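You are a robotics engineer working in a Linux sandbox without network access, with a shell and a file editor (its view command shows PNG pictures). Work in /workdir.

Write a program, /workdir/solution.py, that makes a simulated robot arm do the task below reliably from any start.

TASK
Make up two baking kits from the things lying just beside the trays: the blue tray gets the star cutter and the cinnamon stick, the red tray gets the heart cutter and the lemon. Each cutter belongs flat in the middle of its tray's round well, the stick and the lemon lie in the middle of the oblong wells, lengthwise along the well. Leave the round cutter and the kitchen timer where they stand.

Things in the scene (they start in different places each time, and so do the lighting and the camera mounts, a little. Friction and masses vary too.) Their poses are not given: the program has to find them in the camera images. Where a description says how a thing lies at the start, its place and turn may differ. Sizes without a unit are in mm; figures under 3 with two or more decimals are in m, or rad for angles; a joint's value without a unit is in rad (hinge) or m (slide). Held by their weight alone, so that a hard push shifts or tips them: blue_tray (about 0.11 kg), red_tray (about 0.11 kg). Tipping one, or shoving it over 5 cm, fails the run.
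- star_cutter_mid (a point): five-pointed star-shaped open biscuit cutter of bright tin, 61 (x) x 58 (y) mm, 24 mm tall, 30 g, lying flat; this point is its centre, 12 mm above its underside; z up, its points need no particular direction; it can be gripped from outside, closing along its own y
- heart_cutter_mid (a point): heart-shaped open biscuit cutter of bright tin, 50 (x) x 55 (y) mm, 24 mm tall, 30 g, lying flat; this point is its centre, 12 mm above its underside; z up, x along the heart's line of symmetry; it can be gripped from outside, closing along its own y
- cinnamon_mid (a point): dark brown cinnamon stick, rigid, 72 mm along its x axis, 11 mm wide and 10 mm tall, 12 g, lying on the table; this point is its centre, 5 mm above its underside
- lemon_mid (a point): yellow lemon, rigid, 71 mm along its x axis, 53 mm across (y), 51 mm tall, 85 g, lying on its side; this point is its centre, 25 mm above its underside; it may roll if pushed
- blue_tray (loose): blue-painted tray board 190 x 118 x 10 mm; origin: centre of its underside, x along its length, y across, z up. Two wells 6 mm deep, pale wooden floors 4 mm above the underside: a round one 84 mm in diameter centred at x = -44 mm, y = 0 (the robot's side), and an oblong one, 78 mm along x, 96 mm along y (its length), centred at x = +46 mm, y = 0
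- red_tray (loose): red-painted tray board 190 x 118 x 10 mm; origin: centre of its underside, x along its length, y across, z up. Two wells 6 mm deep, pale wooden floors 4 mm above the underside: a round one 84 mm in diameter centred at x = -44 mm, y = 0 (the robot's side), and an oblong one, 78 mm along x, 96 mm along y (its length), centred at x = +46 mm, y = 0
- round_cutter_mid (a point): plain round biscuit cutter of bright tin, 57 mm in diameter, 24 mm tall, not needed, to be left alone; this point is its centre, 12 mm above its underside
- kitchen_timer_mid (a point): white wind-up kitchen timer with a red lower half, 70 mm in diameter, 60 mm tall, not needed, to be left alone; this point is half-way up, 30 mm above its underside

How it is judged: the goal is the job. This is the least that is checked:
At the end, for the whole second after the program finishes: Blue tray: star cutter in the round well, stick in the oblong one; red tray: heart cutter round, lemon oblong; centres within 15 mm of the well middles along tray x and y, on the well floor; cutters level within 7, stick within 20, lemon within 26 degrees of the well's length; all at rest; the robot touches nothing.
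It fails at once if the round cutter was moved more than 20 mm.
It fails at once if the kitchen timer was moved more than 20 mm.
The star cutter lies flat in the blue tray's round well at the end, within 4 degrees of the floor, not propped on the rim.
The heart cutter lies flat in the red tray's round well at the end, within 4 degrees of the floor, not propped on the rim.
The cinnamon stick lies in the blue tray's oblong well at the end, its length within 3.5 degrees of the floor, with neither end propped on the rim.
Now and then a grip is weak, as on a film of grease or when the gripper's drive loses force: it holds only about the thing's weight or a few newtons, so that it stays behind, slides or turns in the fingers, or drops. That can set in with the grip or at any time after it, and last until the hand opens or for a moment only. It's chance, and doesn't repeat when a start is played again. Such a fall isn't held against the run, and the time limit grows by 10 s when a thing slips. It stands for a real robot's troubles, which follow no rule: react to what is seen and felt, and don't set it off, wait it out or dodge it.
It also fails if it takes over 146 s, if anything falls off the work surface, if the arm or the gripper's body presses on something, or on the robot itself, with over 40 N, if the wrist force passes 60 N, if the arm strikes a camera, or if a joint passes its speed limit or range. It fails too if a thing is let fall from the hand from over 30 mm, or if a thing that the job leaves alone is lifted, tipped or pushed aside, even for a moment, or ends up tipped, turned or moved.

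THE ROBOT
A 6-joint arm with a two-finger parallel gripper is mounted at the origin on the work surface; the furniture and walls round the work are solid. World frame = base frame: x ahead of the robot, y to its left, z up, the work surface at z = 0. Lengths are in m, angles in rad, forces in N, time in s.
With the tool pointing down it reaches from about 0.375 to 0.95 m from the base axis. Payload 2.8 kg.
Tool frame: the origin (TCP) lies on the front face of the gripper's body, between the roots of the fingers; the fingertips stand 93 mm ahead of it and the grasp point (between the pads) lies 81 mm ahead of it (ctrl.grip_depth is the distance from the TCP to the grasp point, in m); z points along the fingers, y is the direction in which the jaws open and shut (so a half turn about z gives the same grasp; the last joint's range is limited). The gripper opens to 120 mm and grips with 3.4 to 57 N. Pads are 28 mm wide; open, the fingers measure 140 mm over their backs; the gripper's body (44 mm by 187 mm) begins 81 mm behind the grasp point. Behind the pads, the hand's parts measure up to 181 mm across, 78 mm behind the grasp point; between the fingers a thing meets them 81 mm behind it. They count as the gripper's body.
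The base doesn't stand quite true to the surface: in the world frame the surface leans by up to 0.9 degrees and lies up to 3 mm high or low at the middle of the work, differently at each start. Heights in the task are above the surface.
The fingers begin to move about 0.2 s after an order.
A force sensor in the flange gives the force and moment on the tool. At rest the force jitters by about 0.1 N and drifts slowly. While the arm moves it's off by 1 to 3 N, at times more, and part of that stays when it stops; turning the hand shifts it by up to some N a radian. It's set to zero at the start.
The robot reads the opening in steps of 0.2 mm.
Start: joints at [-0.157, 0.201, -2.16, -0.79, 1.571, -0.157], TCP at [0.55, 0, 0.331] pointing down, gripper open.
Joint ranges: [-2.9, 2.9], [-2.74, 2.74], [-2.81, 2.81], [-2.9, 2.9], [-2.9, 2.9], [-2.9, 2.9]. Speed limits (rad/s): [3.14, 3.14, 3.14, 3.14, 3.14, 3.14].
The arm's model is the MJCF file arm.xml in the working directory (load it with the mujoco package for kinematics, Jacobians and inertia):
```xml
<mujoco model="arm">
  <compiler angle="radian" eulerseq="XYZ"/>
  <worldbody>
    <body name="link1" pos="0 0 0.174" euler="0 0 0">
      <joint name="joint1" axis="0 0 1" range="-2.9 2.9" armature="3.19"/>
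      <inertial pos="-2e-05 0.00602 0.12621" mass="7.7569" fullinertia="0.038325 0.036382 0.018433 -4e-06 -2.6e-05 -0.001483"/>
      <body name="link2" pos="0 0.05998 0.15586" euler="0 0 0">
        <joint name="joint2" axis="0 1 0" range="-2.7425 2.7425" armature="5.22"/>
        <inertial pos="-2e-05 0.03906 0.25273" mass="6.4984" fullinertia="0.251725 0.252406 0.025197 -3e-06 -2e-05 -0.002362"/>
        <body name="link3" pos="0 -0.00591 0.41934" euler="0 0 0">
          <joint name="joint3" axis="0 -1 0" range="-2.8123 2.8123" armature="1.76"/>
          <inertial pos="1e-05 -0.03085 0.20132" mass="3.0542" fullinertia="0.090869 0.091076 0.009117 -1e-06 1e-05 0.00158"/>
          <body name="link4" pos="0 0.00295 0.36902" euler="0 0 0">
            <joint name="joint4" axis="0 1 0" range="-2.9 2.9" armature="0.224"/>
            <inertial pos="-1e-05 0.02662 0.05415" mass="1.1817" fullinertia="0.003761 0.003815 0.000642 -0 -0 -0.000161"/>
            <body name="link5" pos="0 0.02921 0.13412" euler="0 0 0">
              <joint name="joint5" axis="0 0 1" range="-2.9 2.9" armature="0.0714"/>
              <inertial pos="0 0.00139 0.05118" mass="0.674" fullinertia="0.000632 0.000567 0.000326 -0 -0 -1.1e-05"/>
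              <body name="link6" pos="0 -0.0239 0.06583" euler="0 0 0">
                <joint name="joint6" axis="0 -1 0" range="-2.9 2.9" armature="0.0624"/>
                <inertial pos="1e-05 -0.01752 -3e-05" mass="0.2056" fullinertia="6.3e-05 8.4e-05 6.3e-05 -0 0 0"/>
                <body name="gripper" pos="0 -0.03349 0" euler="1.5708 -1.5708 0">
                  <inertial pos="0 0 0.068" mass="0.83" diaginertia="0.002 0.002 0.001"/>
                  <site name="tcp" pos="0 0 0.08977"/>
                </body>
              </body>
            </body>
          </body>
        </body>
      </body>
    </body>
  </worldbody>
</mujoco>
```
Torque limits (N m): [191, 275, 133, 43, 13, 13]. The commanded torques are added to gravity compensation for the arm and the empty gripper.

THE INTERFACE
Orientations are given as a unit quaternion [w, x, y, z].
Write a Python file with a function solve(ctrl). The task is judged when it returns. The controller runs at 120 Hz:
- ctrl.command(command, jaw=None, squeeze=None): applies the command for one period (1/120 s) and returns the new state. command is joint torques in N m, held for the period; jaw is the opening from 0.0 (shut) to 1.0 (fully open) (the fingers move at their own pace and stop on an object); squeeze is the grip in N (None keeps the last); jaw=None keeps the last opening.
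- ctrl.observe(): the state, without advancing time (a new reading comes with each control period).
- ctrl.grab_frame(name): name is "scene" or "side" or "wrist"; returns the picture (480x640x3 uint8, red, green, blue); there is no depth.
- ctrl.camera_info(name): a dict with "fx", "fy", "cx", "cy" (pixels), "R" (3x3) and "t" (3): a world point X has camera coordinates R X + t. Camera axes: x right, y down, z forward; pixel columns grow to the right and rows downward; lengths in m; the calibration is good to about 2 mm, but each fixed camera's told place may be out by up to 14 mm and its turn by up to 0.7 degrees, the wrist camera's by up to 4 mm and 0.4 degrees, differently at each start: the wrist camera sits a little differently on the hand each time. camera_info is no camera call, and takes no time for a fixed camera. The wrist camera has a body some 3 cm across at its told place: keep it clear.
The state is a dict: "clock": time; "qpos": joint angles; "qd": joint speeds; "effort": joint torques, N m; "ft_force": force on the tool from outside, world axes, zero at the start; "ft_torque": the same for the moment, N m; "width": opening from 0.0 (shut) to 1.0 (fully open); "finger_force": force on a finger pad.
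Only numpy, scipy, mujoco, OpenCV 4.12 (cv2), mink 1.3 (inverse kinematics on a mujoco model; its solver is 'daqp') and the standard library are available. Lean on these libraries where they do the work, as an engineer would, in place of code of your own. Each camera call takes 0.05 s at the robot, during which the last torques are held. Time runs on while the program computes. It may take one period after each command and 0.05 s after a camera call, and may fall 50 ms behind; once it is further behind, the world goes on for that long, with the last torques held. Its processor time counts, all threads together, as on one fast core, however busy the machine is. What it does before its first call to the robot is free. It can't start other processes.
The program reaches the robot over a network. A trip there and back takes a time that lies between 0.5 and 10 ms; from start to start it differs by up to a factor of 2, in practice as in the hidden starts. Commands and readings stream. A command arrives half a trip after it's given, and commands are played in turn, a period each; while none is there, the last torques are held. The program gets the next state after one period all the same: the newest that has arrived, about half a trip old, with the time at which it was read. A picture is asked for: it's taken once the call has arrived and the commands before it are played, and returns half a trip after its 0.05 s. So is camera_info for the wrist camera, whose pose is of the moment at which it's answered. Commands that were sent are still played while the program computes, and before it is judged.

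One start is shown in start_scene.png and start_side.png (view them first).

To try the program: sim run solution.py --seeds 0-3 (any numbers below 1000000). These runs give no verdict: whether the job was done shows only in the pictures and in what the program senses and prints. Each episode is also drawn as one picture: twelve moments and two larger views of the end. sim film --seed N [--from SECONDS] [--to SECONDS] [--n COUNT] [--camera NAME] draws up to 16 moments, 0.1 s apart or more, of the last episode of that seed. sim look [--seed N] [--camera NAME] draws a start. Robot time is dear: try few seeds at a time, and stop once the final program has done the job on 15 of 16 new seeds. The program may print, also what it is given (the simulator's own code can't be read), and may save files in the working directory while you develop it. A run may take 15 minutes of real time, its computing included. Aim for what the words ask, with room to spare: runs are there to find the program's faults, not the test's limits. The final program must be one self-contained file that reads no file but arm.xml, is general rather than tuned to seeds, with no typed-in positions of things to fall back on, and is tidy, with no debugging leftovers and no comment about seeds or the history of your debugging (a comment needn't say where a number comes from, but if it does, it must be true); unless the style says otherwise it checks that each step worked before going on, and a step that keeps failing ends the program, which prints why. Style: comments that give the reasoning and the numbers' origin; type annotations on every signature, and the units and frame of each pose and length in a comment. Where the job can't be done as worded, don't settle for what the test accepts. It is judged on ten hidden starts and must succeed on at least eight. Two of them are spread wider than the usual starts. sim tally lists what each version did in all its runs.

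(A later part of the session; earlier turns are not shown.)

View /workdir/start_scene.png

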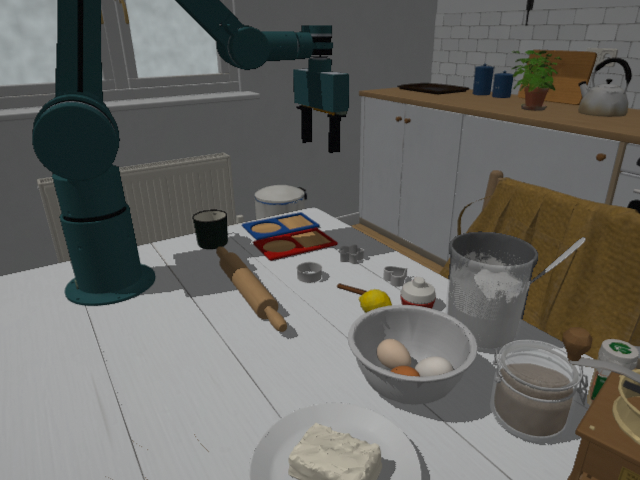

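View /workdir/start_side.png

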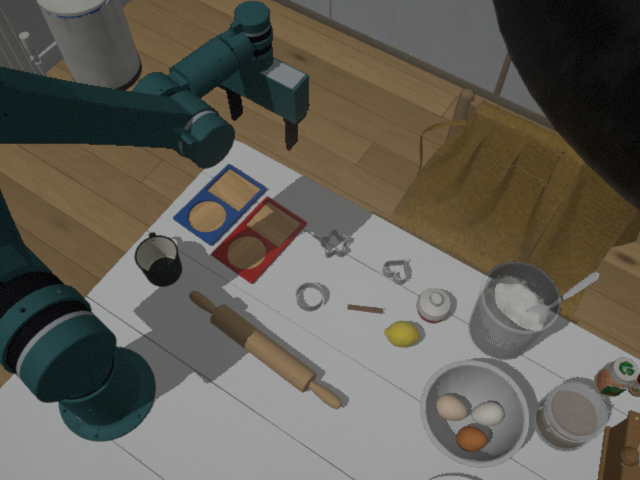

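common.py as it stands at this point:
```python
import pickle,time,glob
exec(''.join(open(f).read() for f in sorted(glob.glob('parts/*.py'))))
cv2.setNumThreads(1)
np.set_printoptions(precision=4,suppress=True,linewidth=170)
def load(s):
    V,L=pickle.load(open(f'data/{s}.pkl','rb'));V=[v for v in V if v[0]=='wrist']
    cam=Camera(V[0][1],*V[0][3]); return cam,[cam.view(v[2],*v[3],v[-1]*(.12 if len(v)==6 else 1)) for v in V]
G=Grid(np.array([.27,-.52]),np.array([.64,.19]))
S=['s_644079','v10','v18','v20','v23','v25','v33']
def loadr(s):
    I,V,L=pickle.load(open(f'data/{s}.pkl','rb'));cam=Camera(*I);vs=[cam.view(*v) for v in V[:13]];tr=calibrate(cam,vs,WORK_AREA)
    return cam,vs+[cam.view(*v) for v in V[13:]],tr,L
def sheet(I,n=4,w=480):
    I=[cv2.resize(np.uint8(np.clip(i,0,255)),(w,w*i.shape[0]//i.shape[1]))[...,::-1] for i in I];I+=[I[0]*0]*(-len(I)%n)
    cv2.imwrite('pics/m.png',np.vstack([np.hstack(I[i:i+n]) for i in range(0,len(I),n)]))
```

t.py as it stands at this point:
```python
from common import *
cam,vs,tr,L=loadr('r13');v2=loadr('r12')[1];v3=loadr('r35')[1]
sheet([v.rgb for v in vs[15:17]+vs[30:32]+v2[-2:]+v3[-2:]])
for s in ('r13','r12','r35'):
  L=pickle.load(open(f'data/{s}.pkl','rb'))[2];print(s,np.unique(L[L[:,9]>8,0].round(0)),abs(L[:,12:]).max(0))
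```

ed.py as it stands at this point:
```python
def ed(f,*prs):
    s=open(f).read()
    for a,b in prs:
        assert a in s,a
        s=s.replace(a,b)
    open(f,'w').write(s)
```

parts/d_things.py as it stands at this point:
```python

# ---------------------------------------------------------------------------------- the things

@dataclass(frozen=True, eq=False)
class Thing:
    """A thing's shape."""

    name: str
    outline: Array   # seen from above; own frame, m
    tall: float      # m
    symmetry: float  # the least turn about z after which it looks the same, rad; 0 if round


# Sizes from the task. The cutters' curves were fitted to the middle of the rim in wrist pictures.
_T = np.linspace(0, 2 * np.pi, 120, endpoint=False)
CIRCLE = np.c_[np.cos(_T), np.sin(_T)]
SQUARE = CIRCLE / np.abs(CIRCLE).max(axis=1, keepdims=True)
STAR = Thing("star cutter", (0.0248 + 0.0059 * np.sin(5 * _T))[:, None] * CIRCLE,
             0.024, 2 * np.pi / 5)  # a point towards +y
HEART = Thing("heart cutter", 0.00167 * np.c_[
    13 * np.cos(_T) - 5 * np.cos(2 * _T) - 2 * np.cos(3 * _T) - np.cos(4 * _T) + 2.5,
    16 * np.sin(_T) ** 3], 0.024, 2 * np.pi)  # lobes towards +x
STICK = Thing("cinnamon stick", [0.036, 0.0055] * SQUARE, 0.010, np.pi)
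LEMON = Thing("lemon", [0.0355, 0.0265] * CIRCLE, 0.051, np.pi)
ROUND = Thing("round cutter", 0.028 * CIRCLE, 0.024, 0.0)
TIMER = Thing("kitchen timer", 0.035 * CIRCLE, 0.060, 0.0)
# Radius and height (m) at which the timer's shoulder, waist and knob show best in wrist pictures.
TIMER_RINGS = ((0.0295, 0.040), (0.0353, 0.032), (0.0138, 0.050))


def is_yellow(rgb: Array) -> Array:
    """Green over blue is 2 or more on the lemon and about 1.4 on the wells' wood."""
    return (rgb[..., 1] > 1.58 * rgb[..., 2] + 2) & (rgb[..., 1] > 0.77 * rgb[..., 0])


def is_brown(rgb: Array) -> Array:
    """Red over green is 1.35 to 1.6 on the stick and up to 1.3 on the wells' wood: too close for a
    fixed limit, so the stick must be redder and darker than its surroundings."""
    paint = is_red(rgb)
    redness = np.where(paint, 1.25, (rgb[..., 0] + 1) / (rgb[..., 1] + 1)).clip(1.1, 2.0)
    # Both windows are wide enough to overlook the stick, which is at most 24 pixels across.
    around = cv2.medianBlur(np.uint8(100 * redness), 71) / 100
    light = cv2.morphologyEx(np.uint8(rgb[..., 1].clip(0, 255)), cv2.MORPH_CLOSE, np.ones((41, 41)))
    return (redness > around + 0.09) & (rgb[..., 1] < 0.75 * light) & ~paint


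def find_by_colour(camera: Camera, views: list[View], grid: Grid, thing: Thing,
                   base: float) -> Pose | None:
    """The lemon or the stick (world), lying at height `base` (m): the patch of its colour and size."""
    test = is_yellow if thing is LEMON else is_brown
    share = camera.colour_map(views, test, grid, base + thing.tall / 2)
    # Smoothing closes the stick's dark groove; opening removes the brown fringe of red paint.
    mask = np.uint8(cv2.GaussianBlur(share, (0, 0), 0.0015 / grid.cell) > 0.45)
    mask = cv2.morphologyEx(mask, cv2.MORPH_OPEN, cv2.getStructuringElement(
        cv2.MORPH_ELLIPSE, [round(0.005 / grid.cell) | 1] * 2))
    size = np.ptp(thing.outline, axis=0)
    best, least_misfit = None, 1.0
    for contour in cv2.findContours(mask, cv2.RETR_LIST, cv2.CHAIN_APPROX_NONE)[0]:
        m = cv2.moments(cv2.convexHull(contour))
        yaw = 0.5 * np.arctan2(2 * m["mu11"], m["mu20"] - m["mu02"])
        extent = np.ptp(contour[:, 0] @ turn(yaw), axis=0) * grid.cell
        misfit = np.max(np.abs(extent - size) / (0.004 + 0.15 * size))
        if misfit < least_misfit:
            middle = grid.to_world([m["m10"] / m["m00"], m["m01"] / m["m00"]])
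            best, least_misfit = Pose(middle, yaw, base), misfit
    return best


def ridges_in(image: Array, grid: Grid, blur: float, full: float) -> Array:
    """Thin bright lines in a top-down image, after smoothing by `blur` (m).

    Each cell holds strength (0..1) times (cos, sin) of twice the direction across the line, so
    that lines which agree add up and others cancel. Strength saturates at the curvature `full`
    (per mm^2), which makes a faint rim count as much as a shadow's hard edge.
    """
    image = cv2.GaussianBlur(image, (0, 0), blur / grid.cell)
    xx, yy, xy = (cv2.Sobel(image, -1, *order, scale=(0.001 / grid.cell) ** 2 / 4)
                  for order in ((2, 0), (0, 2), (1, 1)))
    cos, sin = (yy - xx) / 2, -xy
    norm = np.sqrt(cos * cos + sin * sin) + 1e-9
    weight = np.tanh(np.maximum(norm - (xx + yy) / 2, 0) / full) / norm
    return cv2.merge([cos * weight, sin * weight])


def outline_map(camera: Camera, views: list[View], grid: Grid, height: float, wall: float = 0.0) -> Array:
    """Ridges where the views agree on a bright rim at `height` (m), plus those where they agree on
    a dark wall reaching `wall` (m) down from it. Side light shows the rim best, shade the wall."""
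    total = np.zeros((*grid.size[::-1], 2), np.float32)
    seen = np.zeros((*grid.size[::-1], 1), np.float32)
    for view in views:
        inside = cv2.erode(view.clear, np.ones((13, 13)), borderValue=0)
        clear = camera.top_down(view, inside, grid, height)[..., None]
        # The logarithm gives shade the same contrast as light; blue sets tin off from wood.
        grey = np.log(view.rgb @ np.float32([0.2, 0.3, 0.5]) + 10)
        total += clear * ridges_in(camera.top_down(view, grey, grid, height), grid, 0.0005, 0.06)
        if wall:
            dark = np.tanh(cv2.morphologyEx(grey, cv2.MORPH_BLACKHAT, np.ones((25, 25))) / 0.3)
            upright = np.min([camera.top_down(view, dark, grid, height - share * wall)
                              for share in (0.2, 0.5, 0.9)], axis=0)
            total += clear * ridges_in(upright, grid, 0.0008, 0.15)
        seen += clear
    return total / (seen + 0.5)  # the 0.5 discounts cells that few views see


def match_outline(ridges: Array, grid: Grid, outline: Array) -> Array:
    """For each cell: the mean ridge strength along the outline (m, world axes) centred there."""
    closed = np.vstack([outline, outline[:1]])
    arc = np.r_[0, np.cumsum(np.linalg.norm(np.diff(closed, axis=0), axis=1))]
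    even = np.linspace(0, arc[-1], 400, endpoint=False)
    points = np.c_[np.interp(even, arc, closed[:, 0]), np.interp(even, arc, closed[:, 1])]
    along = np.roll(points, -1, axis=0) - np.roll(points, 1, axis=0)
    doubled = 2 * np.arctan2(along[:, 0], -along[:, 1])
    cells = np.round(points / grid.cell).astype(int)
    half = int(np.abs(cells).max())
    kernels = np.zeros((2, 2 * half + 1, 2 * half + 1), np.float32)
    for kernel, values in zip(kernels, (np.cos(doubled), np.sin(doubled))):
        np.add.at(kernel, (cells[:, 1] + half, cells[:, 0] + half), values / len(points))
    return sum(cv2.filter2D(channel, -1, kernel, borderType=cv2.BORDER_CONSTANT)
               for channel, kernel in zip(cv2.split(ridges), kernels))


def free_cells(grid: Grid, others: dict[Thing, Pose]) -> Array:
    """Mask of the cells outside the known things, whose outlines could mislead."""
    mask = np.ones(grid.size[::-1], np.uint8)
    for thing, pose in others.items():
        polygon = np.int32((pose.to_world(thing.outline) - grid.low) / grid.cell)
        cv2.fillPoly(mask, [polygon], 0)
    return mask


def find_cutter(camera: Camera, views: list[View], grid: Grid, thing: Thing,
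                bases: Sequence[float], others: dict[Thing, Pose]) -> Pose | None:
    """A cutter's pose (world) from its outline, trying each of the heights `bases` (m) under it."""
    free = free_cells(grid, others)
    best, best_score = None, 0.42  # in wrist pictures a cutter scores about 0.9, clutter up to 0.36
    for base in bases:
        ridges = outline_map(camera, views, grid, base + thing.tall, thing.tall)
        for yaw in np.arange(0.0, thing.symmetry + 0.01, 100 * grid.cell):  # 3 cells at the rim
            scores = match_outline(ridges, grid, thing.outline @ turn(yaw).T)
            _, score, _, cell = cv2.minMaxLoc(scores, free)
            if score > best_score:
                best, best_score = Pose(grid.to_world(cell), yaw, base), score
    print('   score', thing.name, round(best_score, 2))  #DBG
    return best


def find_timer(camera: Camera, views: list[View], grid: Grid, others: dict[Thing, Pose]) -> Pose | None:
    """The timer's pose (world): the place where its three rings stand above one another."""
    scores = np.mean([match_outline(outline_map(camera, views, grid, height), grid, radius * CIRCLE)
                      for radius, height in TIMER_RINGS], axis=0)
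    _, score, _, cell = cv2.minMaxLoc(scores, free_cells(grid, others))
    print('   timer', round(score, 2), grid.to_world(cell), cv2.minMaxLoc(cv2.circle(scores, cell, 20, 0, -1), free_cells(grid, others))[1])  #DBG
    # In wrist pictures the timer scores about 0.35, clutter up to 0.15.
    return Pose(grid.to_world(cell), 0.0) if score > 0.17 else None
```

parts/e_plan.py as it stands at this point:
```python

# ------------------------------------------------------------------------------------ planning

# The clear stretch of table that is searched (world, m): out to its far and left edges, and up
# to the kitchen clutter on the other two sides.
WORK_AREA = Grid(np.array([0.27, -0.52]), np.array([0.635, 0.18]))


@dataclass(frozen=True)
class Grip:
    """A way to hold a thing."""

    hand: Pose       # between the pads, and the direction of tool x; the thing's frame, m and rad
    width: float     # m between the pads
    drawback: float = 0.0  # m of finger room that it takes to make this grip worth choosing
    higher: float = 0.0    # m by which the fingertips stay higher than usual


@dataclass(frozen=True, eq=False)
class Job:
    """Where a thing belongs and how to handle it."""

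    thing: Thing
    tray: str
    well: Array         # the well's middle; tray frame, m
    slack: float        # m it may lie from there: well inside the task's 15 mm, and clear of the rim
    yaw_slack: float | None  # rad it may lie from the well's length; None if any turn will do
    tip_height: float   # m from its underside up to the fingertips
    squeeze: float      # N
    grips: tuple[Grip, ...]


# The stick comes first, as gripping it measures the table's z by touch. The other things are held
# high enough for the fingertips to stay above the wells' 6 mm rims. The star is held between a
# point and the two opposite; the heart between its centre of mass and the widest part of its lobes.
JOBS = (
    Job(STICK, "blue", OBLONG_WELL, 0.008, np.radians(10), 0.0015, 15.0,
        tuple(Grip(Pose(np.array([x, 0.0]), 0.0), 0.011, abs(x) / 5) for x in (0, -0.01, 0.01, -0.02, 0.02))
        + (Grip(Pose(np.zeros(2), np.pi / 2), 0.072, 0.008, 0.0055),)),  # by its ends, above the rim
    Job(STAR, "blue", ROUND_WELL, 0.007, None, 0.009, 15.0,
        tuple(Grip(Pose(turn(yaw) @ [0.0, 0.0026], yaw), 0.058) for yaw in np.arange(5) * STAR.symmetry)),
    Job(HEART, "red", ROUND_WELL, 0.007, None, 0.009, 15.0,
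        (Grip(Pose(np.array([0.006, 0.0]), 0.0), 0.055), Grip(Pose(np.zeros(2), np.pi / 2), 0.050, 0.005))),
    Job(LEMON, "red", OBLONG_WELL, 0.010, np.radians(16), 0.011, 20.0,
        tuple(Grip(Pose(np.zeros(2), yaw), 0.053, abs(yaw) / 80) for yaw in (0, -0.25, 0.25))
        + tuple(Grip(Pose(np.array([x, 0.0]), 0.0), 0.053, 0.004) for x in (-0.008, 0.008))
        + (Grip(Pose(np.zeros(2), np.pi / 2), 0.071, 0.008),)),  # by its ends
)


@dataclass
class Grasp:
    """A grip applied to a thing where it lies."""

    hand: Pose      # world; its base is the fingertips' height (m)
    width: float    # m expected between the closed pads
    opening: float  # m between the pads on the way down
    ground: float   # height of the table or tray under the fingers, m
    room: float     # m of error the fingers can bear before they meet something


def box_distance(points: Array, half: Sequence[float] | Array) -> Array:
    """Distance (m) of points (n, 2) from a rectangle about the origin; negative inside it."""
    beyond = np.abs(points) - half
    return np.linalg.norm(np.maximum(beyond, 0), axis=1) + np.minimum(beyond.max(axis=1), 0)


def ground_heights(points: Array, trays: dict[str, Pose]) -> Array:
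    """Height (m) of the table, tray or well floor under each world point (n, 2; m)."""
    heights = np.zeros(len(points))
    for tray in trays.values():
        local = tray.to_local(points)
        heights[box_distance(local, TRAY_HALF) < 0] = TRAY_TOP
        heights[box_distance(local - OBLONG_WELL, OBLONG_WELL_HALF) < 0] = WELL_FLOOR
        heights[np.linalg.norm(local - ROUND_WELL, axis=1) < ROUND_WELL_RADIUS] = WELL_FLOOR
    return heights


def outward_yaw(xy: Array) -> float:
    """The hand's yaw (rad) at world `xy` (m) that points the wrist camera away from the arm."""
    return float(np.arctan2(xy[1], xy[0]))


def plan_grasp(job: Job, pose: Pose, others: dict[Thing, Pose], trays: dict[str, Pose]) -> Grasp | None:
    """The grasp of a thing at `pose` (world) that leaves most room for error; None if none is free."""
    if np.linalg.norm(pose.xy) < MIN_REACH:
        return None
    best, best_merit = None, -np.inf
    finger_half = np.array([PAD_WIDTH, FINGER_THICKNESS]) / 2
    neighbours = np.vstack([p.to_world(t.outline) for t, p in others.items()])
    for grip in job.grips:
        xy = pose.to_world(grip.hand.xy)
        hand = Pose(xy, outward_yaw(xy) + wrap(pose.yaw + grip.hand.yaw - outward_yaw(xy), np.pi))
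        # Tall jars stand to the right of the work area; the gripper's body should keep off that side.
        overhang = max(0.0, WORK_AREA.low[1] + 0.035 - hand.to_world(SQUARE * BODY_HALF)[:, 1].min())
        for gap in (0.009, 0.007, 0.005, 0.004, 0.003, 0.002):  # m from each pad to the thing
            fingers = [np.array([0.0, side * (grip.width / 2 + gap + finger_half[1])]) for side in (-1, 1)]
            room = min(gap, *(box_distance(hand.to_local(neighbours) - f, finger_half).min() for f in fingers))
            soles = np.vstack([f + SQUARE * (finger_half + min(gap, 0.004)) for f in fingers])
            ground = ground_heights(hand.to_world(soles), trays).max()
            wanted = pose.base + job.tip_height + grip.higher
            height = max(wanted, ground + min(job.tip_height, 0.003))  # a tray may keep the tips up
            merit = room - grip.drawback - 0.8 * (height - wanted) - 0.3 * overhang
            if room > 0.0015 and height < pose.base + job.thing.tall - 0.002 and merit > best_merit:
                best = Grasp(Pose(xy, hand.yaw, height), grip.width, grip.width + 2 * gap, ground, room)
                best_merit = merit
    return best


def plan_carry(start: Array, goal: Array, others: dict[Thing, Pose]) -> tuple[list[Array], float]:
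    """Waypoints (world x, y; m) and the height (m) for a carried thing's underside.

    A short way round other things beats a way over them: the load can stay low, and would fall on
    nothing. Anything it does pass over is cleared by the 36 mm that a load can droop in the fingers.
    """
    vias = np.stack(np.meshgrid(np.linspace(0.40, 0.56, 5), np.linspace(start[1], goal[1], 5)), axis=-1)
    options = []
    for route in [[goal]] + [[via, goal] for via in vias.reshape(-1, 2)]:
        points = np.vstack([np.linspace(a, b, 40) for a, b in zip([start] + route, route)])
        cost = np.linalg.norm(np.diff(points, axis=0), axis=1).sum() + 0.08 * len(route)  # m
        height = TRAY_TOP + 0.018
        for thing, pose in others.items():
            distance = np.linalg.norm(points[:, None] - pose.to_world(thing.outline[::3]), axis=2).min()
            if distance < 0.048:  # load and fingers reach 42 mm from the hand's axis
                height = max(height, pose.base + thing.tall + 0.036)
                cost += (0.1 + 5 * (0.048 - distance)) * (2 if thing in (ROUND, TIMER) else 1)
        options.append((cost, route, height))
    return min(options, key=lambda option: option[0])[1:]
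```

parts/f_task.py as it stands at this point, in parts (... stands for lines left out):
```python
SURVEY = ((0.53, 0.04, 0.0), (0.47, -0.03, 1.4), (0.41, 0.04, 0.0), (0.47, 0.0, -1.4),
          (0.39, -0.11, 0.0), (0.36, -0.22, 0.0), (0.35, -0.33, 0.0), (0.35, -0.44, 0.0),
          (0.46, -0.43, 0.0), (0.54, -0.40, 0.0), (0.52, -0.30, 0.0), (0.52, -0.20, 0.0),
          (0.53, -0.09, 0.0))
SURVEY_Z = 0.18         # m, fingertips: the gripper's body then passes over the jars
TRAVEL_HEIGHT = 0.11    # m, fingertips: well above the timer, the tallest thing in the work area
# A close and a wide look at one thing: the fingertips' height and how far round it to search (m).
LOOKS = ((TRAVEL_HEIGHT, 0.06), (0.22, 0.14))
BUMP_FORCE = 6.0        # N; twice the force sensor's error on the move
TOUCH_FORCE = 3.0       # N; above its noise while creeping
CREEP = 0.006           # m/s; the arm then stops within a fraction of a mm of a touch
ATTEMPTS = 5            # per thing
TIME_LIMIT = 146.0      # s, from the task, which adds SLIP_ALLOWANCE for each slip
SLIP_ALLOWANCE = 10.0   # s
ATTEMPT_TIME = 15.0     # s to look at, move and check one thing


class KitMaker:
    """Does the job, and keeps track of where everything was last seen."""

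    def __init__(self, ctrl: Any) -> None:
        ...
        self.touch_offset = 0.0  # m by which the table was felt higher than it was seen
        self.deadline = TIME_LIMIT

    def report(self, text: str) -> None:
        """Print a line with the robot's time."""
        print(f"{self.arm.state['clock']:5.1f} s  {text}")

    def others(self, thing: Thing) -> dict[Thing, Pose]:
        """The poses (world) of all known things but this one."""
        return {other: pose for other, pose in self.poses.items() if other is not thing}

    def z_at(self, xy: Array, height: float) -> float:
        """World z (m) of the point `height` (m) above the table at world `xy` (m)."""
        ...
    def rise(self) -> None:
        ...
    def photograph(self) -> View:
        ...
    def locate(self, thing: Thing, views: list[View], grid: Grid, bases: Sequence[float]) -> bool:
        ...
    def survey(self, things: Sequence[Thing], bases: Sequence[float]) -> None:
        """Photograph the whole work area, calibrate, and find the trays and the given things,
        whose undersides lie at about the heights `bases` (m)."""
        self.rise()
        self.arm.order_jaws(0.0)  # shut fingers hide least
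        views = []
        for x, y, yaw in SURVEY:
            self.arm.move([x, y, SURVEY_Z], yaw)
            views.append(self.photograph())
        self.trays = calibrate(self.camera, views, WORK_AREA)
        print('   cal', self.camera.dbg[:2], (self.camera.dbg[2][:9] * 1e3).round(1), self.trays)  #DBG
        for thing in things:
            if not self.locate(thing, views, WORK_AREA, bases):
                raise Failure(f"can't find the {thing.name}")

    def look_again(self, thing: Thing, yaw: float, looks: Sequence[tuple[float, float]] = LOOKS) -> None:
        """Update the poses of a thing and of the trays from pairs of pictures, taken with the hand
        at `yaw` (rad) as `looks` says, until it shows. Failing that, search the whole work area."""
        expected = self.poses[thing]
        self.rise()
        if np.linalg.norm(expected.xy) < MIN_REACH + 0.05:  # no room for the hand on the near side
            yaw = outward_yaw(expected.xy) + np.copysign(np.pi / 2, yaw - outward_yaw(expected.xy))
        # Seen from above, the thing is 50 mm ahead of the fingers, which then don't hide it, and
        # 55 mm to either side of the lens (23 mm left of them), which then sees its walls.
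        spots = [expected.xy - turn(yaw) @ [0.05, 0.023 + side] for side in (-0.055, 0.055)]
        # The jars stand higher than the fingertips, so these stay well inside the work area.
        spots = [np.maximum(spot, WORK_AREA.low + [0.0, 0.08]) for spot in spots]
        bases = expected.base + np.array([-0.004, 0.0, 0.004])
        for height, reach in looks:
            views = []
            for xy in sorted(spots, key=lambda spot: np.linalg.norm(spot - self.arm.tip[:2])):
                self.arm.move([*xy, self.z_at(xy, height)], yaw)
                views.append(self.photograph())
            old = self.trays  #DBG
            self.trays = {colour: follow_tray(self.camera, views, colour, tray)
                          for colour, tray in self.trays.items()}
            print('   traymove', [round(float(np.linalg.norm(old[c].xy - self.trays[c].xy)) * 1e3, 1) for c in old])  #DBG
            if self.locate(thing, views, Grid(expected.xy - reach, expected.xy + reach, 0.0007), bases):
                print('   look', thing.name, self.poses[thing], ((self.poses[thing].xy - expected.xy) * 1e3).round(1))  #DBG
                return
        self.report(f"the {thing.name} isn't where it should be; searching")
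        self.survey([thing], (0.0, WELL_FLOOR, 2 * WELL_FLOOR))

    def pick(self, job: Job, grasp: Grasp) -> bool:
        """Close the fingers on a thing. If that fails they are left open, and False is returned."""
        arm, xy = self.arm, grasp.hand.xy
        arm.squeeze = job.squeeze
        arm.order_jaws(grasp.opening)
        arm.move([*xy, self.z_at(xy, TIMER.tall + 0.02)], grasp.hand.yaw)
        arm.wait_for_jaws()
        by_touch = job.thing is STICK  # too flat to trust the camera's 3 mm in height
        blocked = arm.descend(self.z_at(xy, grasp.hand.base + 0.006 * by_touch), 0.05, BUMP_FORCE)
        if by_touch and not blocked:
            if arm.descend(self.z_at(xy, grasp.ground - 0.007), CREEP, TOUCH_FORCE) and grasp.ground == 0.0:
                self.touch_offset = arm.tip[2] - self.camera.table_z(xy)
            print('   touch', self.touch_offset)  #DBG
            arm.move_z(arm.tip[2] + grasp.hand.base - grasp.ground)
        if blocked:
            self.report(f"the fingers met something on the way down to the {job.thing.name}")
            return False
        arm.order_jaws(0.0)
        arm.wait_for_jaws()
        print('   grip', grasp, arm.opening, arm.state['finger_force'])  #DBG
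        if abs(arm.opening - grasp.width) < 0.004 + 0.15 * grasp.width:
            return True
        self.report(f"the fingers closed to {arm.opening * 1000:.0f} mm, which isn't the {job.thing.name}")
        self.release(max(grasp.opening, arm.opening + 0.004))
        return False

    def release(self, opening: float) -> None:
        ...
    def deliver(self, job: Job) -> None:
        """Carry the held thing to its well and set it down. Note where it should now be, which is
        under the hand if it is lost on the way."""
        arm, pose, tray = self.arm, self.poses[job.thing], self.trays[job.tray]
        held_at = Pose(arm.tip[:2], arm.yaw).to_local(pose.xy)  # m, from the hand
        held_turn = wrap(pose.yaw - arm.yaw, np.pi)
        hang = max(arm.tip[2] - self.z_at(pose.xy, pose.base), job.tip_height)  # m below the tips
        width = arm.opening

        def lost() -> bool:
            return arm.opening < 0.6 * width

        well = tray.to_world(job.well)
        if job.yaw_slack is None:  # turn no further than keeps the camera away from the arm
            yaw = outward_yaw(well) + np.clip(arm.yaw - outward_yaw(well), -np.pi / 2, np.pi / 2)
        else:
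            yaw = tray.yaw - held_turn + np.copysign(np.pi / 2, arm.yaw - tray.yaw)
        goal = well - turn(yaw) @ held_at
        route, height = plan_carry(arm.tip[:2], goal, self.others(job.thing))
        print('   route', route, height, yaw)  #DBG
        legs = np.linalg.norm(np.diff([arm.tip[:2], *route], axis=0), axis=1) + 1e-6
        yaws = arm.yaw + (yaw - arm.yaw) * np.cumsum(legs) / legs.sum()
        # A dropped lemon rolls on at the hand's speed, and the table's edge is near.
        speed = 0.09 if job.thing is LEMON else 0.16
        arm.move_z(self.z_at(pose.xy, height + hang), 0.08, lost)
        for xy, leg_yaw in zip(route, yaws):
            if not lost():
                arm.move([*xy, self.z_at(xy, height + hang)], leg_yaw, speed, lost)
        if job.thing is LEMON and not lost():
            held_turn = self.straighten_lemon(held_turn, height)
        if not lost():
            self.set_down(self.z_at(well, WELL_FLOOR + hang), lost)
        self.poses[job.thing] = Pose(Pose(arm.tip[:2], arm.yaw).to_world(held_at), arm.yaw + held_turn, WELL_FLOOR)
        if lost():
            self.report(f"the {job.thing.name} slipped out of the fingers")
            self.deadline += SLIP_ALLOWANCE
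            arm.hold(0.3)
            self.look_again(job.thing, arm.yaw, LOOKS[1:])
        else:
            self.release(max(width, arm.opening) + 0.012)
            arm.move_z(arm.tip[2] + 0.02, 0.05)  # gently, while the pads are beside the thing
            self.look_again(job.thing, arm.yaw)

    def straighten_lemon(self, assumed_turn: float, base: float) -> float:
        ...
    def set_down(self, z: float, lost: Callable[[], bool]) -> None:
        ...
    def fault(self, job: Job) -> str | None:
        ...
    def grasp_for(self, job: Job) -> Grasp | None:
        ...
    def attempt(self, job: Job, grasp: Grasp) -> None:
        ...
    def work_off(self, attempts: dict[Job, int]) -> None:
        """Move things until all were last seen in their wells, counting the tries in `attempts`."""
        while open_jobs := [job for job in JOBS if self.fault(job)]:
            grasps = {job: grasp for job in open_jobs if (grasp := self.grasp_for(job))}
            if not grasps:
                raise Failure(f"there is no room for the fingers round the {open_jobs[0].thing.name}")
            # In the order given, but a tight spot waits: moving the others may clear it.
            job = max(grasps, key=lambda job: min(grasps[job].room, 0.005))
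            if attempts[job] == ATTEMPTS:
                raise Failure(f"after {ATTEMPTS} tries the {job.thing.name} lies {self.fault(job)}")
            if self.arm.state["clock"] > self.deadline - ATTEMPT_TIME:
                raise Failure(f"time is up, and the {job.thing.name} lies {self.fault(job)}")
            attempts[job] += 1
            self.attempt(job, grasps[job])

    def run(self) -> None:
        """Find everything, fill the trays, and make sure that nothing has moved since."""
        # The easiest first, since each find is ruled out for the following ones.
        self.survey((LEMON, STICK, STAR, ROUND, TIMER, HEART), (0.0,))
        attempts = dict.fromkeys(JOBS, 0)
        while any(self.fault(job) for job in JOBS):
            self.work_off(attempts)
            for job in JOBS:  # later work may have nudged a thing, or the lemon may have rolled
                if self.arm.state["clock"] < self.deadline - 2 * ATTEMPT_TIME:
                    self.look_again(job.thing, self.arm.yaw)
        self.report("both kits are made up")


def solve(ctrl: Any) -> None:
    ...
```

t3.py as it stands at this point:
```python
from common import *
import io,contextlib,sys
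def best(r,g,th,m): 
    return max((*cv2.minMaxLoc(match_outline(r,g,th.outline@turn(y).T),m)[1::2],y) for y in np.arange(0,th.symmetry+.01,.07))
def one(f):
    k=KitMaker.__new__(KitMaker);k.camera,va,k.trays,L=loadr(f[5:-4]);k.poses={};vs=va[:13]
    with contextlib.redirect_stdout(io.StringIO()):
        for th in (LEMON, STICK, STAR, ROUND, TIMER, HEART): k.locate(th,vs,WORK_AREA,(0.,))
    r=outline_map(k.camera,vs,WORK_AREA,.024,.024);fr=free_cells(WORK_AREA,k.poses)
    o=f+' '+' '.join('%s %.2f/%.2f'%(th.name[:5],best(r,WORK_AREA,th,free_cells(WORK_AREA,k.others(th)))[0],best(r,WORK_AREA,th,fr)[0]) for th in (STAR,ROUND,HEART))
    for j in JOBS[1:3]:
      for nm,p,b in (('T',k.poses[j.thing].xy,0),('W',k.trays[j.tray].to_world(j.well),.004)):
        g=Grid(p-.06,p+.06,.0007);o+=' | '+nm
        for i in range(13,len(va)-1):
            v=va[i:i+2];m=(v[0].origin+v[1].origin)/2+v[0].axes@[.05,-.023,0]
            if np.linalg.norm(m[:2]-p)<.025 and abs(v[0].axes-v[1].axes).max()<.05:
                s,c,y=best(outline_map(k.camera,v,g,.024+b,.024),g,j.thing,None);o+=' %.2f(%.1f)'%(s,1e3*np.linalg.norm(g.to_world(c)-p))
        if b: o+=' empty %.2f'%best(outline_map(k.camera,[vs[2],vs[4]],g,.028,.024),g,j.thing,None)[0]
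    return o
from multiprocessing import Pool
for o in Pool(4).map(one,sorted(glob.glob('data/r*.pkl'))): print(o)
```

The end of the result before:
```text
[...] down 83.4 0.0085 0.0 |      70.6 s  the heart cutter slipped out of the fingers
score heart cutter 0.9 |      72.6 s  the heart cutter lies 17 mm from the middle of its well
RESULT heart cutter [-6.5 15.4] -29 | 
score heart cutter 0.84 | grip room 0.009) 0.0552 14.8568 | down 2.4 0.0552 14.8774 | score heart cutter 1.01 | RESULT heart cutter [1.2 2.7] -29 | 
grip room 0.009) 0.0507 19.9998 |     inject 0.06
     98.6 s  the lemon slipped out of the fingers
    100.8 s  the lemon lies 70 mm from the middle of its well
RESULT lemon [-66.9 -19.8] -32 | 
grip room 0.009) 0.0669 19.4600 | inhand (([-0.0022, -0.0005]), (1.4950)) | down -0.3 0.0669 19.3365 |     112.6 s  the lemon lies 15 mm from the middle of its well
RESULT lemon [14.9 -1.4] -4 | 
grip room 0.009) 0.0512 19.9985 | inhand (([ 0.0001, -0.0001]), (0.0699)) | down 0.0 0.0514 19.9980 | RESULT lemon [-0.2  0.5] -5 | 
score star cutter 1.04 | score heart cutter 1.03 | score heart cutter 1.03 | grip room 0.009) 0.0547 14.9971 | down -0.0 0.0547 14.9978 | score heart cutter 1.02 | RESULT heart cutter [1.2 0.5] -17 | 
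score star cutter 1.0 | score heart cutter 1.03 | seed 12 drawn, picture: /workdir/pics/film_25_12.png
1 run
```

```bash
cd /workdir; cat > t.py <<'E'
from common import *
cam,vs,tr,L=loadr('r14');v2=loadr('r15')[1]
m=cam.colour_map(vs,is_brown,Grid(np.array([.3,-.45]),np.array([.62,-.21])),.005)
sheet([vs[10].rgb,np.dstack([is_brown(vs[10].rgb)*255]*3),vs[11].rgb,np.dstack([m*255]*3)]+[v2[i].rgb for i in (13,17,19,20)])
L=pickle.load(open(f'data/r15.pkl','rb'))[2];print(L[np.linalg.norm(L[:,7:10],axis=1)>14][::4][:,[0,4,5,6,7,8,9,10,11]])
E
python3 t.py
```

View /workdir/pics/m.png

```text
[[22.75    0.3819 -0.4235  0.0029 -0.561   4.8089 14.9614  0.0674 18.3136]
 [22.825   0.3826 -0.4251  0.0043  2.0223 -0.6753 16.9046  0.0361  8.1093]
 [22.8583  0.3824 -0.4253  0.0045 -1.0942  0.0547 16.5002  0.0252  7.7862]
 [22.8917  0.383  -0.4244  0.0045  1.207   2.7238 19.849   0.0152  9.6418]
 [22.925   0.3832 -0.424   0.0045  1.0554  1.3687 19.6004  0.0076  9.4193]
 [22.9583  0.3831 -0.4242  0.0045  1.2304  1.6026 19.8415  0.0038  9.4721]
 [22.9917  0.3829 -0.4244  0.0045  1.753   1.2101 19.0755  0.002   9.3823]
 [23.025   0.383  -0.4242  0.0045  0.929   2.0107 19.8217  0.0012  9.6537]
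 [23.0583  0.383  -0.4241  0.0045  0.7547  1.6345 19.6381  0.0007  9.6083]
 [23.0917  0.3829 -0.4242  0.0045  1.2327  1.3156 19.898   0.0005  9.6309]
 [23.125   0.3829 -0.4242  0.0045  1.2111  1.6699 20.0996  0.0005  9.731 ]
 [23.1583  0.3828 -0.4242  0.0045  1.3977  1.2435 19.8348  0.0005  9.6273]
 [23.1917  0.3828 -0.4242  0.0045  1.5965  1.1637 19.8114  0.0005  9.6759]
 [23.225   0.3828 -0.4242  0.0045  1.5719  0.8977 20.0825  0.0005  9.7313]
 [23.2583  0.3824 -0.4245  0.0045  0.5769 -1.051  17.2464  0.0025  8.7203]
 [23.2917  0.3816 -0.4254  0.0045 -1.0827 -4.1467 17.6503  0.0082  8.4358]
 [23.325   0.3812 -0.4257  0.0045 -2.6585 -4.1162 19.7107  0.0158  9.7234]
 [23.3583  0.3814 -0.4256  0.0046 -2.169  -4.2894 20.4827  0.0246 10.4535]
 [23.3917  0.3816 -0.4255  0.0046 -2.0397 -4.0995 21.8109  0.0336 11.0885]
 [23.425   0.3817 -0.4255  0.0046 -2.504  -4.9774 22.9945  0.0429 11.655 ]
 [23.4583  0.3817 -0.4256  0.0047 -2.6259 -5.235  24.3287  0.0524 12.2504]
 [23.4917  0.3818 -0.4256  0.0047 -2.4854 -5.5291 25.4439  0.0618 12.8165]
 [23.525   0.3819 -0.4255  0.0048 -2.5008 -5.8807 26.991   0.0714 13.5251]
 [23.5583  0.382  -0.4255  0.0048 -2.7461 -6.3626 28.4153  0.0801 14.1899]
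 [23.5917  0.3821 -0.4256  0.0048 -2.7286 -7.0378 29.4323  0.0851 14.6978]
 [23.625   0.3821 -0.4256  0.0048 -3.0031 -7.4589 30.1854  0.0876 15.0821]
 [23.6583  0.3821 -0.4256  0.0048 -2.9835 -7.4559 31.1886  0.0887 15.5355]
 [23.6917  0.382  -0.4255  0.0048 -1.9259 -8.0779 29.3566  0.0894 14.6229]
 [23.725   0.3814 -0.424   0.0049  1.121  -6.6329 19.0489  0.0897  8.9705]
 [31.75    0.3696 -0.3785  0.004   2.754   2.6751 14.7552  0.0605  9.5787]
 [31.825   0.3699 -0.3798  0.0048 -0.0863 -1.4154 17.9733  0.0346  8.4467]
 [31.8583  0.3702 -0.3793  0.0049  1.4834  1.252  19.9607  0.0246  9.4592]
 [31.8917  0.3704 -0.3788  0.0049  1.698   1.2361 21.8063  0.0148 10.4264]
 [31.925   0.3704 -0.3787  0.0049  1.7854  1.0389 20.7755  0.0074 10.1948]
 [31.9583  0.3702 -0.3789  0.0049  0.9854  0.4888 20.9178  0.0038 10.1387]
 [31.9917  0.3701 -0.379   0.0049  1.2732  0.2265 20.6583  0.002  10.1549]
 [32.025   0.3701 -0.3789  0.0049  1.5475 -0.3534 21.0984  0.0012 10.0569]
 [32.0583  0.3701 -0.3788  0.0049  1.6698  0.7811 20.8758  0.0007 10.2735]
 [32.0917  0.37   -0.3789  0.0049  1.5969 -0.2019 20.6637  0.0005 10.1006]
 [32.125   0.37   -0.3789  0.0049  2.0448  0.0042 20.8621  0.0005 10.1113]
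 [32.1583  0.37   -0.3788  0.0049  2.5419 -0.2299 20.67    0.0005 10.0351]
 [32.1917  0.37   -0.3788  0.0049  2.3789 -0.3645 20.753   0.0005 10.0228]
 [32.225   0.37   -0.3788  0.0049  2.8034 -0.7777 20.5894  0.0005 10.0151]
 [32.2583  0.3699 -0.3789  0.0049  1.8741 -1.6584 21.0173  0.0025 10.0989]
 [32.2917  0.3691 -0.3796  0.0049 -0.8543 -4.2184 21.5831  0.0082 10.731 ]
 [32.325   0.3684 -0.3804  0.0049 -2.7118 -5.6691 23.0438  0.0158 11.4893]
 [32.3583  0.3684 -0.3804  0.0049 -3.1379 -5.9431 24.2765  0.0244 12.0028]
 [32.3917  0.3687 -0.38    0.005  -2.592  -4.6663 25.4173  0.0336 12.481 ]
 [32.425   0.3688 -0.3799  0.005  -2.9776 -5.5442 25.8081  0.0429 12.894 ]
 [32.4583  0.3689 -0.38    0.005  -3.2023 -5.9063 26.8088  0.0524 13.6239]
 [32.4917  0.369  -0.3801  0.005  -2.6619 -5.5975 28.023   0.0618 14.0031]
 [32.525   0.3692 -0.38    0.0051 -2.6178 -5.7354 29.1971  0.0714 14.5462]
 [32.5583  0.3694 -0.38    0.0051 -3.0966 -5.9945 30.558   0.0801 15.0576]
 [32.5917  0.3694 -0.3801  0.0051 -3.2322 -6.6037 31.6751  0.0851 15.4838]
 [32.625   0.3694 -0.3799  0.0051 -2.9685 -7.15   32.6039  0.0876 16.0052]
 [32.6583  0.3693 -0.3798  0.0051 -3.5292 -6.918  33.6445  0.0887 16.5218]
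 [32.6917  0.3693 -0.3798  0.0051 -2.9345 -7.9582 31.5832  0.0894 15.6878]
 [32.725   0.3687 -0.3783  0.0052  0.4097 -5.5915 16.8429  0.0897  8.5608]
 [39.3667  0.3707 -0.3441  0.0049  1.1349  0.8848 14.1975  0.045   6.3635]
 [39.4     0.3705 -0.3443  0.005   0.3437  0.5909 19.8726  0.0325  9.6396]
 [39.4333  0.3702 -0.3447  0.0052 -0.6196 -0.7645 20.153   0.0214  9.9276]
 [39.4667  0.3707 -0.3442  0.0052  1.2965  0.9716 21.9176  0.0115 10.6914]
 [39.5     0.3708 -0.3439  0.0052  2.0092  0.3389 21.5909  0.0058 10.5644]
 [39.5333  0.3707 -0.344   0.0052  1.7929  0.4659 22.3263  0.003  10.6236]
 [39.5667  0.3704 -0.3442  0.0052  0.0846 -0.2369 21.7882  0.0015 10.6962]
 [39.6     0.3703 -0.3443  0.0052  0.5175 -0.0246 21.486   0.0008 10.6525]
 [39.6333  0.3703 -0.3442  0.0052  0.719  -0.1257 21.9272  0.0005 10.7148]
 [39.6667  0.3703 -0.3442  0.0052  0.5513 -0.7202 21.4694  0.0005 10.6851]
 [39.7     0.3703 -0.3442  0.0052  0.4004 -0.2614 21.7958  0.0005 10.7107]
 [39.7333  0.3703 -0.3442  0.0052  1.0621 -0.7304 21.4931  0.0005 10.6641]
 [39.7667  0.3703 -0.3441  0.0052  0.5589 -1.0455 21.729   0.0005 10.6414]
 [39.8     0.3702 -0.3441  0.0052  0.9835 -0.9696 21.4133  0.0005 10.6315]
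 [39.8333  0.3699 -0.3444  0.0052  0.3287 -2.4188 20.4429  0.0048 10.3865]
 [39.8667  0.3691 -0.3451  0.0052 -3.4154 -5.7072 21.6426  0.0119 10.3301]
 [39.9     0.369  -0.3452  0.0053 -2.828  -5.3519 22.7258  0.0201 10.66  ]
 [39.9333  0.3692 -0.3451  0.0053 -3.2616 -5.1218 23.1254  0.029  11.0611]
 [39.9667  0.3694 -0.345   0.0053 -2.6674 -5.1889 25.8056  0.0383 12.2749]
 [40.      0.3694 -0.3451  0.0053 -2.9531 -5.9328 26.5721  0.0477 12.9142]
 [40.0333  0.3696 -0.3451  0.0053 -3.0513 -6.159  27.0059  0.0571 13.3318]
 [40.0667  0.3698 -0.345   0.0053 -2.6966 -5.9664 28.029   0.0666 13.515 ]
 [40.1     0.3699 -0.3449  0.0053 -3.1154 -6.2438 28.561   0.0757 13.9818]
 [40.1333  0.3699 -0.3449  0.0054 -2.9743 -6.977  29.7604  0.0808 14.3898]
 [40.1667  0.3698 -0.3448  0.0053 -3.0159 -7.0693 31.0883  0.0834 14.9655]
 [40.2     0.3698 -0.3447  0.0053 -2.9633 -7.0248 31.3667  0.0846 15.2789]
 [40.2333  0.3698 -0.3447  0.0053 -2.1143 -7.5522 29.4348  0.0852 14.3983]
 [40.2667  0.3691 -0.3432  0.0055  0.7313 -6.0746 15.4734  0.0856  7.5458]]
```

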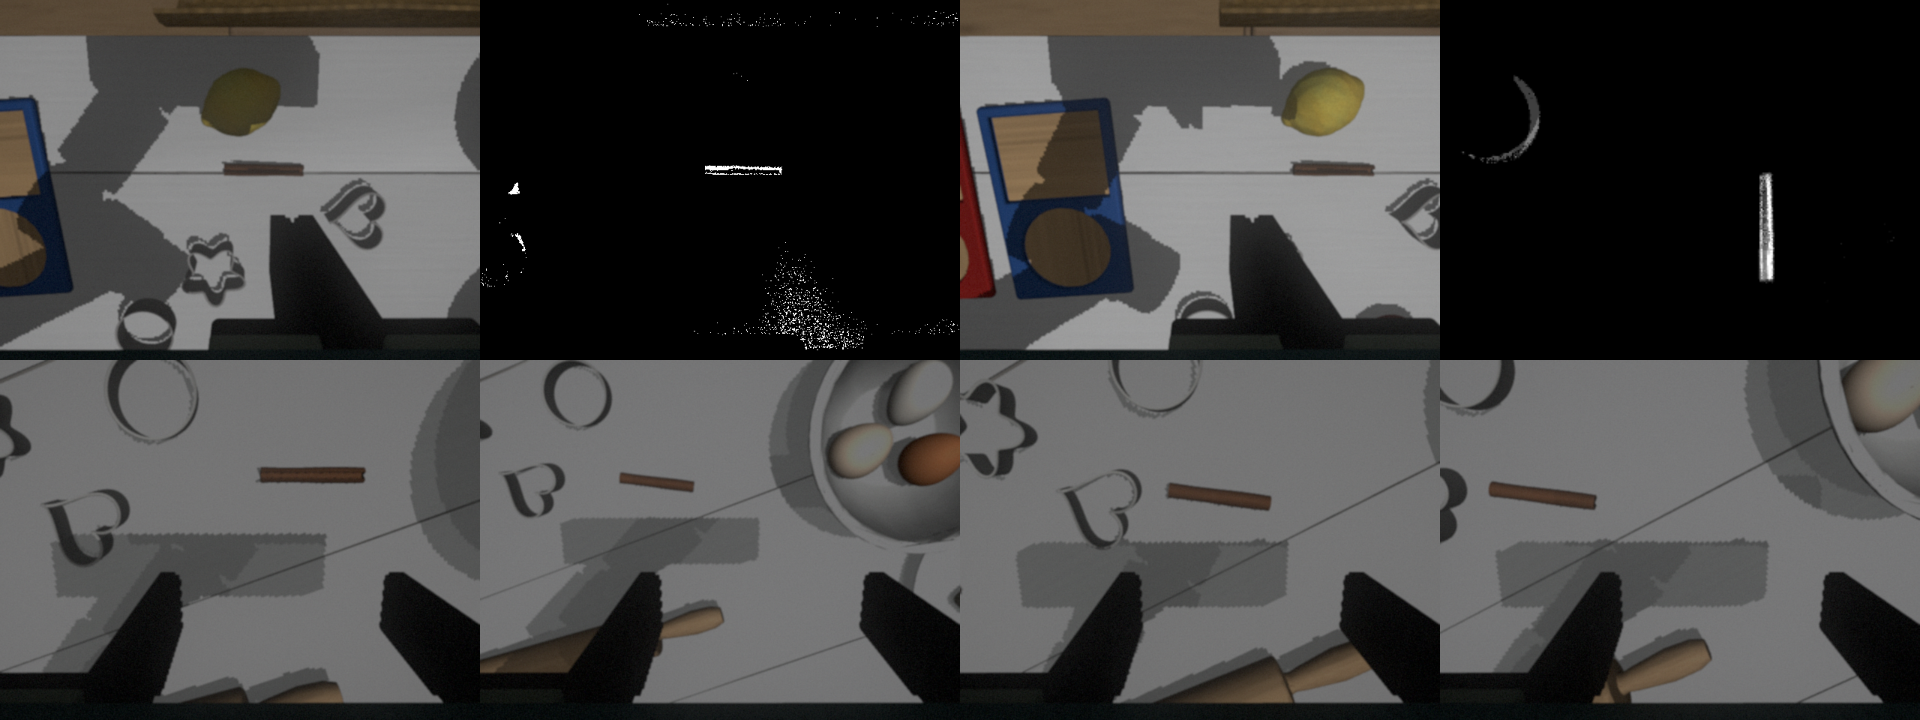

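```bash
cd /workdir; python3 - <<'E'
from ed import ed
s=open('parts/d_things.py').read()
a=s.index('def is_brown');b=s.index('def find_by_colour')
s=s[:a]+'''def is_brown(rgb: Array) -> Array:
    """The stick's colour is too near that of the wells' wood for a fixed limit, so it must be darker
    than its surroundings, and redder. Where glare pales it, its hue still differs from the wood's."""
    red, green, blue = cv2.split(rgb + 1)
    paint = is_red(rgb) | is_blue(rgb)

    # Both windows below are wide enough to overlook the stick, which is at most 24 pixels across.
    def excess(ratio: Array) -> Array:
        ratio = np.where(paint, 1.25, ratio).clip(0.0, 2.0)  # so that no wood stands out next to paint
        return ratio - cv2.medianBlur(np.uint8(100 * ratio + 0.5), 71) / 100

    light = cv2.morphologyEx(np.uint8(green.clip(0, 255)), cv2.MORPH_CLOSE, np.ones((41, 41)))
    stands_out = (excess(red / green) > 0.09) | (excess(red * blue / green ** 2) > 0.08)
    return stands_out & (red > 1.1 * green) & (green < 0.8 * light) & ~paint


'''+s[b:]
open('parts/d_things.py','w').write(s)
ed('parts/d_things.py',("extent = np.ptp(contour[:, 0] @ turn(yaw), axis=0) * grid.cell","extent = (np.ptp(contour[:, 0] @ turn(yaw), axis=0) + 1) * grid.cell"),("(0.004 + 0.15 * size)","(0.007 + 0.12 * size)"),
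("            best, least_misfit = Pose(middle, yaw, base), misfit\n","            best, least_misfit = Pose(middle, yaw, base), misfit\n    print('   misfit', round(least_misfit, 2))  #DBG\n"))
ed('parts/e_plan.py',("    higher: float = 0.0    # m by which the fingertips stay higher than usual\n",""),
("\n        + (Grip(Pose(np.zeros(2), np.pi / 2), 0.072, 0.008, 0.0055),)),  # by its ends, above the rim","),"),(" + grip.higher",""))
ed('parts/f_task.py',
("""        else:
            yaw = tray.yaw - held_turn + np.copysign(np.pi / 2, arm.yaw - tray.yaw)
""","""        else:  # either way round will do: the nearer one, unless it is too far for the wrist
            yaw = arm.yaw + wrap(tray.yaw + np.pi / 2 - held_turn - arm.yaw, np.pi)
            if abs(yaw - outward_yaw(well)) > MAX_WRIST_TURN:
                yaw = outward_yaw(well) + wrap(yaw - outward_yaw(well), np.pi)
"""),
("BUMP_FORCE = ","MAX_WRIST_TURN = 2.0    # rad from outward; keeps the wrist camera well away from the forearm\nBUMP_FORCE = "),
("arm.tip[2] + grasp.hand.base - grasp.ground","arm.tip[2] + grasp.hand.base - grasp.ground"),
("self.deadline - 2 * ATTEMPT_TIME","TIME_LIMIT - 2 * ATTEMPT_TIME"),("ATTEMPT_TIME = 15.0     # s to look at, move and check one thing","ATTEMPT_TIME = 16.0     # s to look at, move and check one thing, or to survey the table"),
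("""        self.rise()
        self.arm.order_jaws(0.0)""","""        self.require_time(f"look for the {things[0].name}")
        self.rise()
        self.arm.order_jaws(0.0)"""),
("""            if self.arm.state["clock"] > self.deadline - ATTEMPT_TIME:
                raise Failure(f"time is up, and the {job.thing.name} lies {self.fault(job)}")
""","""            self.require_time(f"move the {job.thing.name}, which lies {self.fault(job)}")
"""),
("    def others(",'''    def require_time(self, purpose: str) -> None:
        """Give up rather than start something that the time limit would cut short."""
        if self.arm.state["clock"] > self.deadline - ATTEMPT_TIME:
            raise Failure(f"no time is left to {purpose}")

    def others('''),
("""        self.release(max(grasp.opening""","""        arm.move_z(arm.tip[2] + 0.003)  # in case they have ridden up on it
        self.release(max(grasp.opening"""))
E
cat > t4.py <<'E'
from common import *
import io,contextlib,sys
def one(f):
    cam,va,tr,L=loadr(f[5:-4]);o=io.StringIO()
    with contextlib.redirect_stdout(o):
      for j in (JOBS[0],JOBS[3]):
        print('||');P=find_by_colour(cam,va[:13],WORK_AREA,j.thing,0)
        for nm,p,b in (('T',P.xy,0),('W',tr[j.tray].to_world(j.well),.004)):
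          g=Grid(p-.06,p+.06,.0007);print(nm)
          for i in range(13,len(va)-1):
            v=va[i:i+2];m=(v[0].origin+v[1].origin)/2+v[0].axes@[.05,-.023,0]
            if np.linalg.norm(m[:2]-p)<.015 and abs(v[0].axes-v[1].axes).max()<.05:
                q=find_by_colour(cam,v,g,j.thing,b);print(q and '(%.1f)'%(1e3*np.linalg.norm(q.xy-p)))
    return f+' '+' '.join(o.getvalue().replace('misfit','').split())
from multiprocessing import Pool
for o in Pool(4).map(one,sorted(glob.glob('data/r*.pkl'))): print(o)
E
OMP_NUM_THREADS=1 python3 t4.py
```

```text
data/r1.pkl || 0.17 T 0.07 (0.3) W 0.05 (1.4) || 0.12 T 0.16 (0.8) W 0.03 (0.4)
data/r11.pkl || 0.18 T 0.14 (0.7) W 0.08 (0.3) 0.08 (0.1) 0.05 (0.1) || 0.07 T 0.08 (0.3) W 0.14 (0.7) 0.14 (0.7)
data/r12.pkl || 0.1 T 0.09 (0.7) W 0.03 (10.2) 0.07 (11.0) 0.09 (0.8) 0.11 (0.9) 0.11 (0.8) 0.11 (0.9) || 0.17 T 0.08 (0.3) W 1.0 None 0.16 (16.3) 0.3 (1.9) 0.3 (1.9)
data/r13.pkl || 0.13 T 0.09 (0.1) W 0.05 (0.8) 0.05 (0.6) 0.05 (0.5) || 0.1 T 0.1 (0.1) W 0.13 (3.1) 0.13 (2.9)
data/r14.pkl || 0.06 T W || 0.2 T W
data/r15.pkl || 0.09 T W || 0.05 T 0.09 (0.4) W
data/r18.pkl || 0.16 T 0.13 (0.5) W 0.13 (0.2) 0.12 (1.0) || 0.13 T 0.07 (0.3) W 0.12 (0.7) 0.08 (0.5)
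data/r20.pkl || 0.15 T 0.09 (0.8) W 0.05 (5.4) || 0.11 T 0.1 (0.1) W 0.11 (0.3)
data/r22.pkl || 0.15 T 0.11 (0.1) W 0.09 (0.4) 0.14 (0.3) || 0.07 T 0.05 (0.5) W 0.14 (0.3) 0.14 (0.3)
data/r25.pkl || 0.21 T 0.15 (0.2) W 0.09 (1.0) 0.07 (1.0) 0.07 (1.0) || 0.2 T 0.08 (0.7) W 0.17 (7.0) 0.16 (6.8) 0.17 (0.6) 0.17 (0.7)
data/r30.pkl || 0.13 T 0.11 (0.6) W 0.1 (0.6) 0.1 (0.6) 0.1 (0.5) || 0.12 T 0.06 (0.8) W 0.14 (0.8) 0.15 (0.8)
data/r35.pkl || 0.15 T 0.13 (0.5) W 0.13 (2.5) 0.13 (3.3) || 0.14 T 0.06 (0.6) W 0.19 (29.0) 0.12 (6.8) 0.13 (6.7)
```

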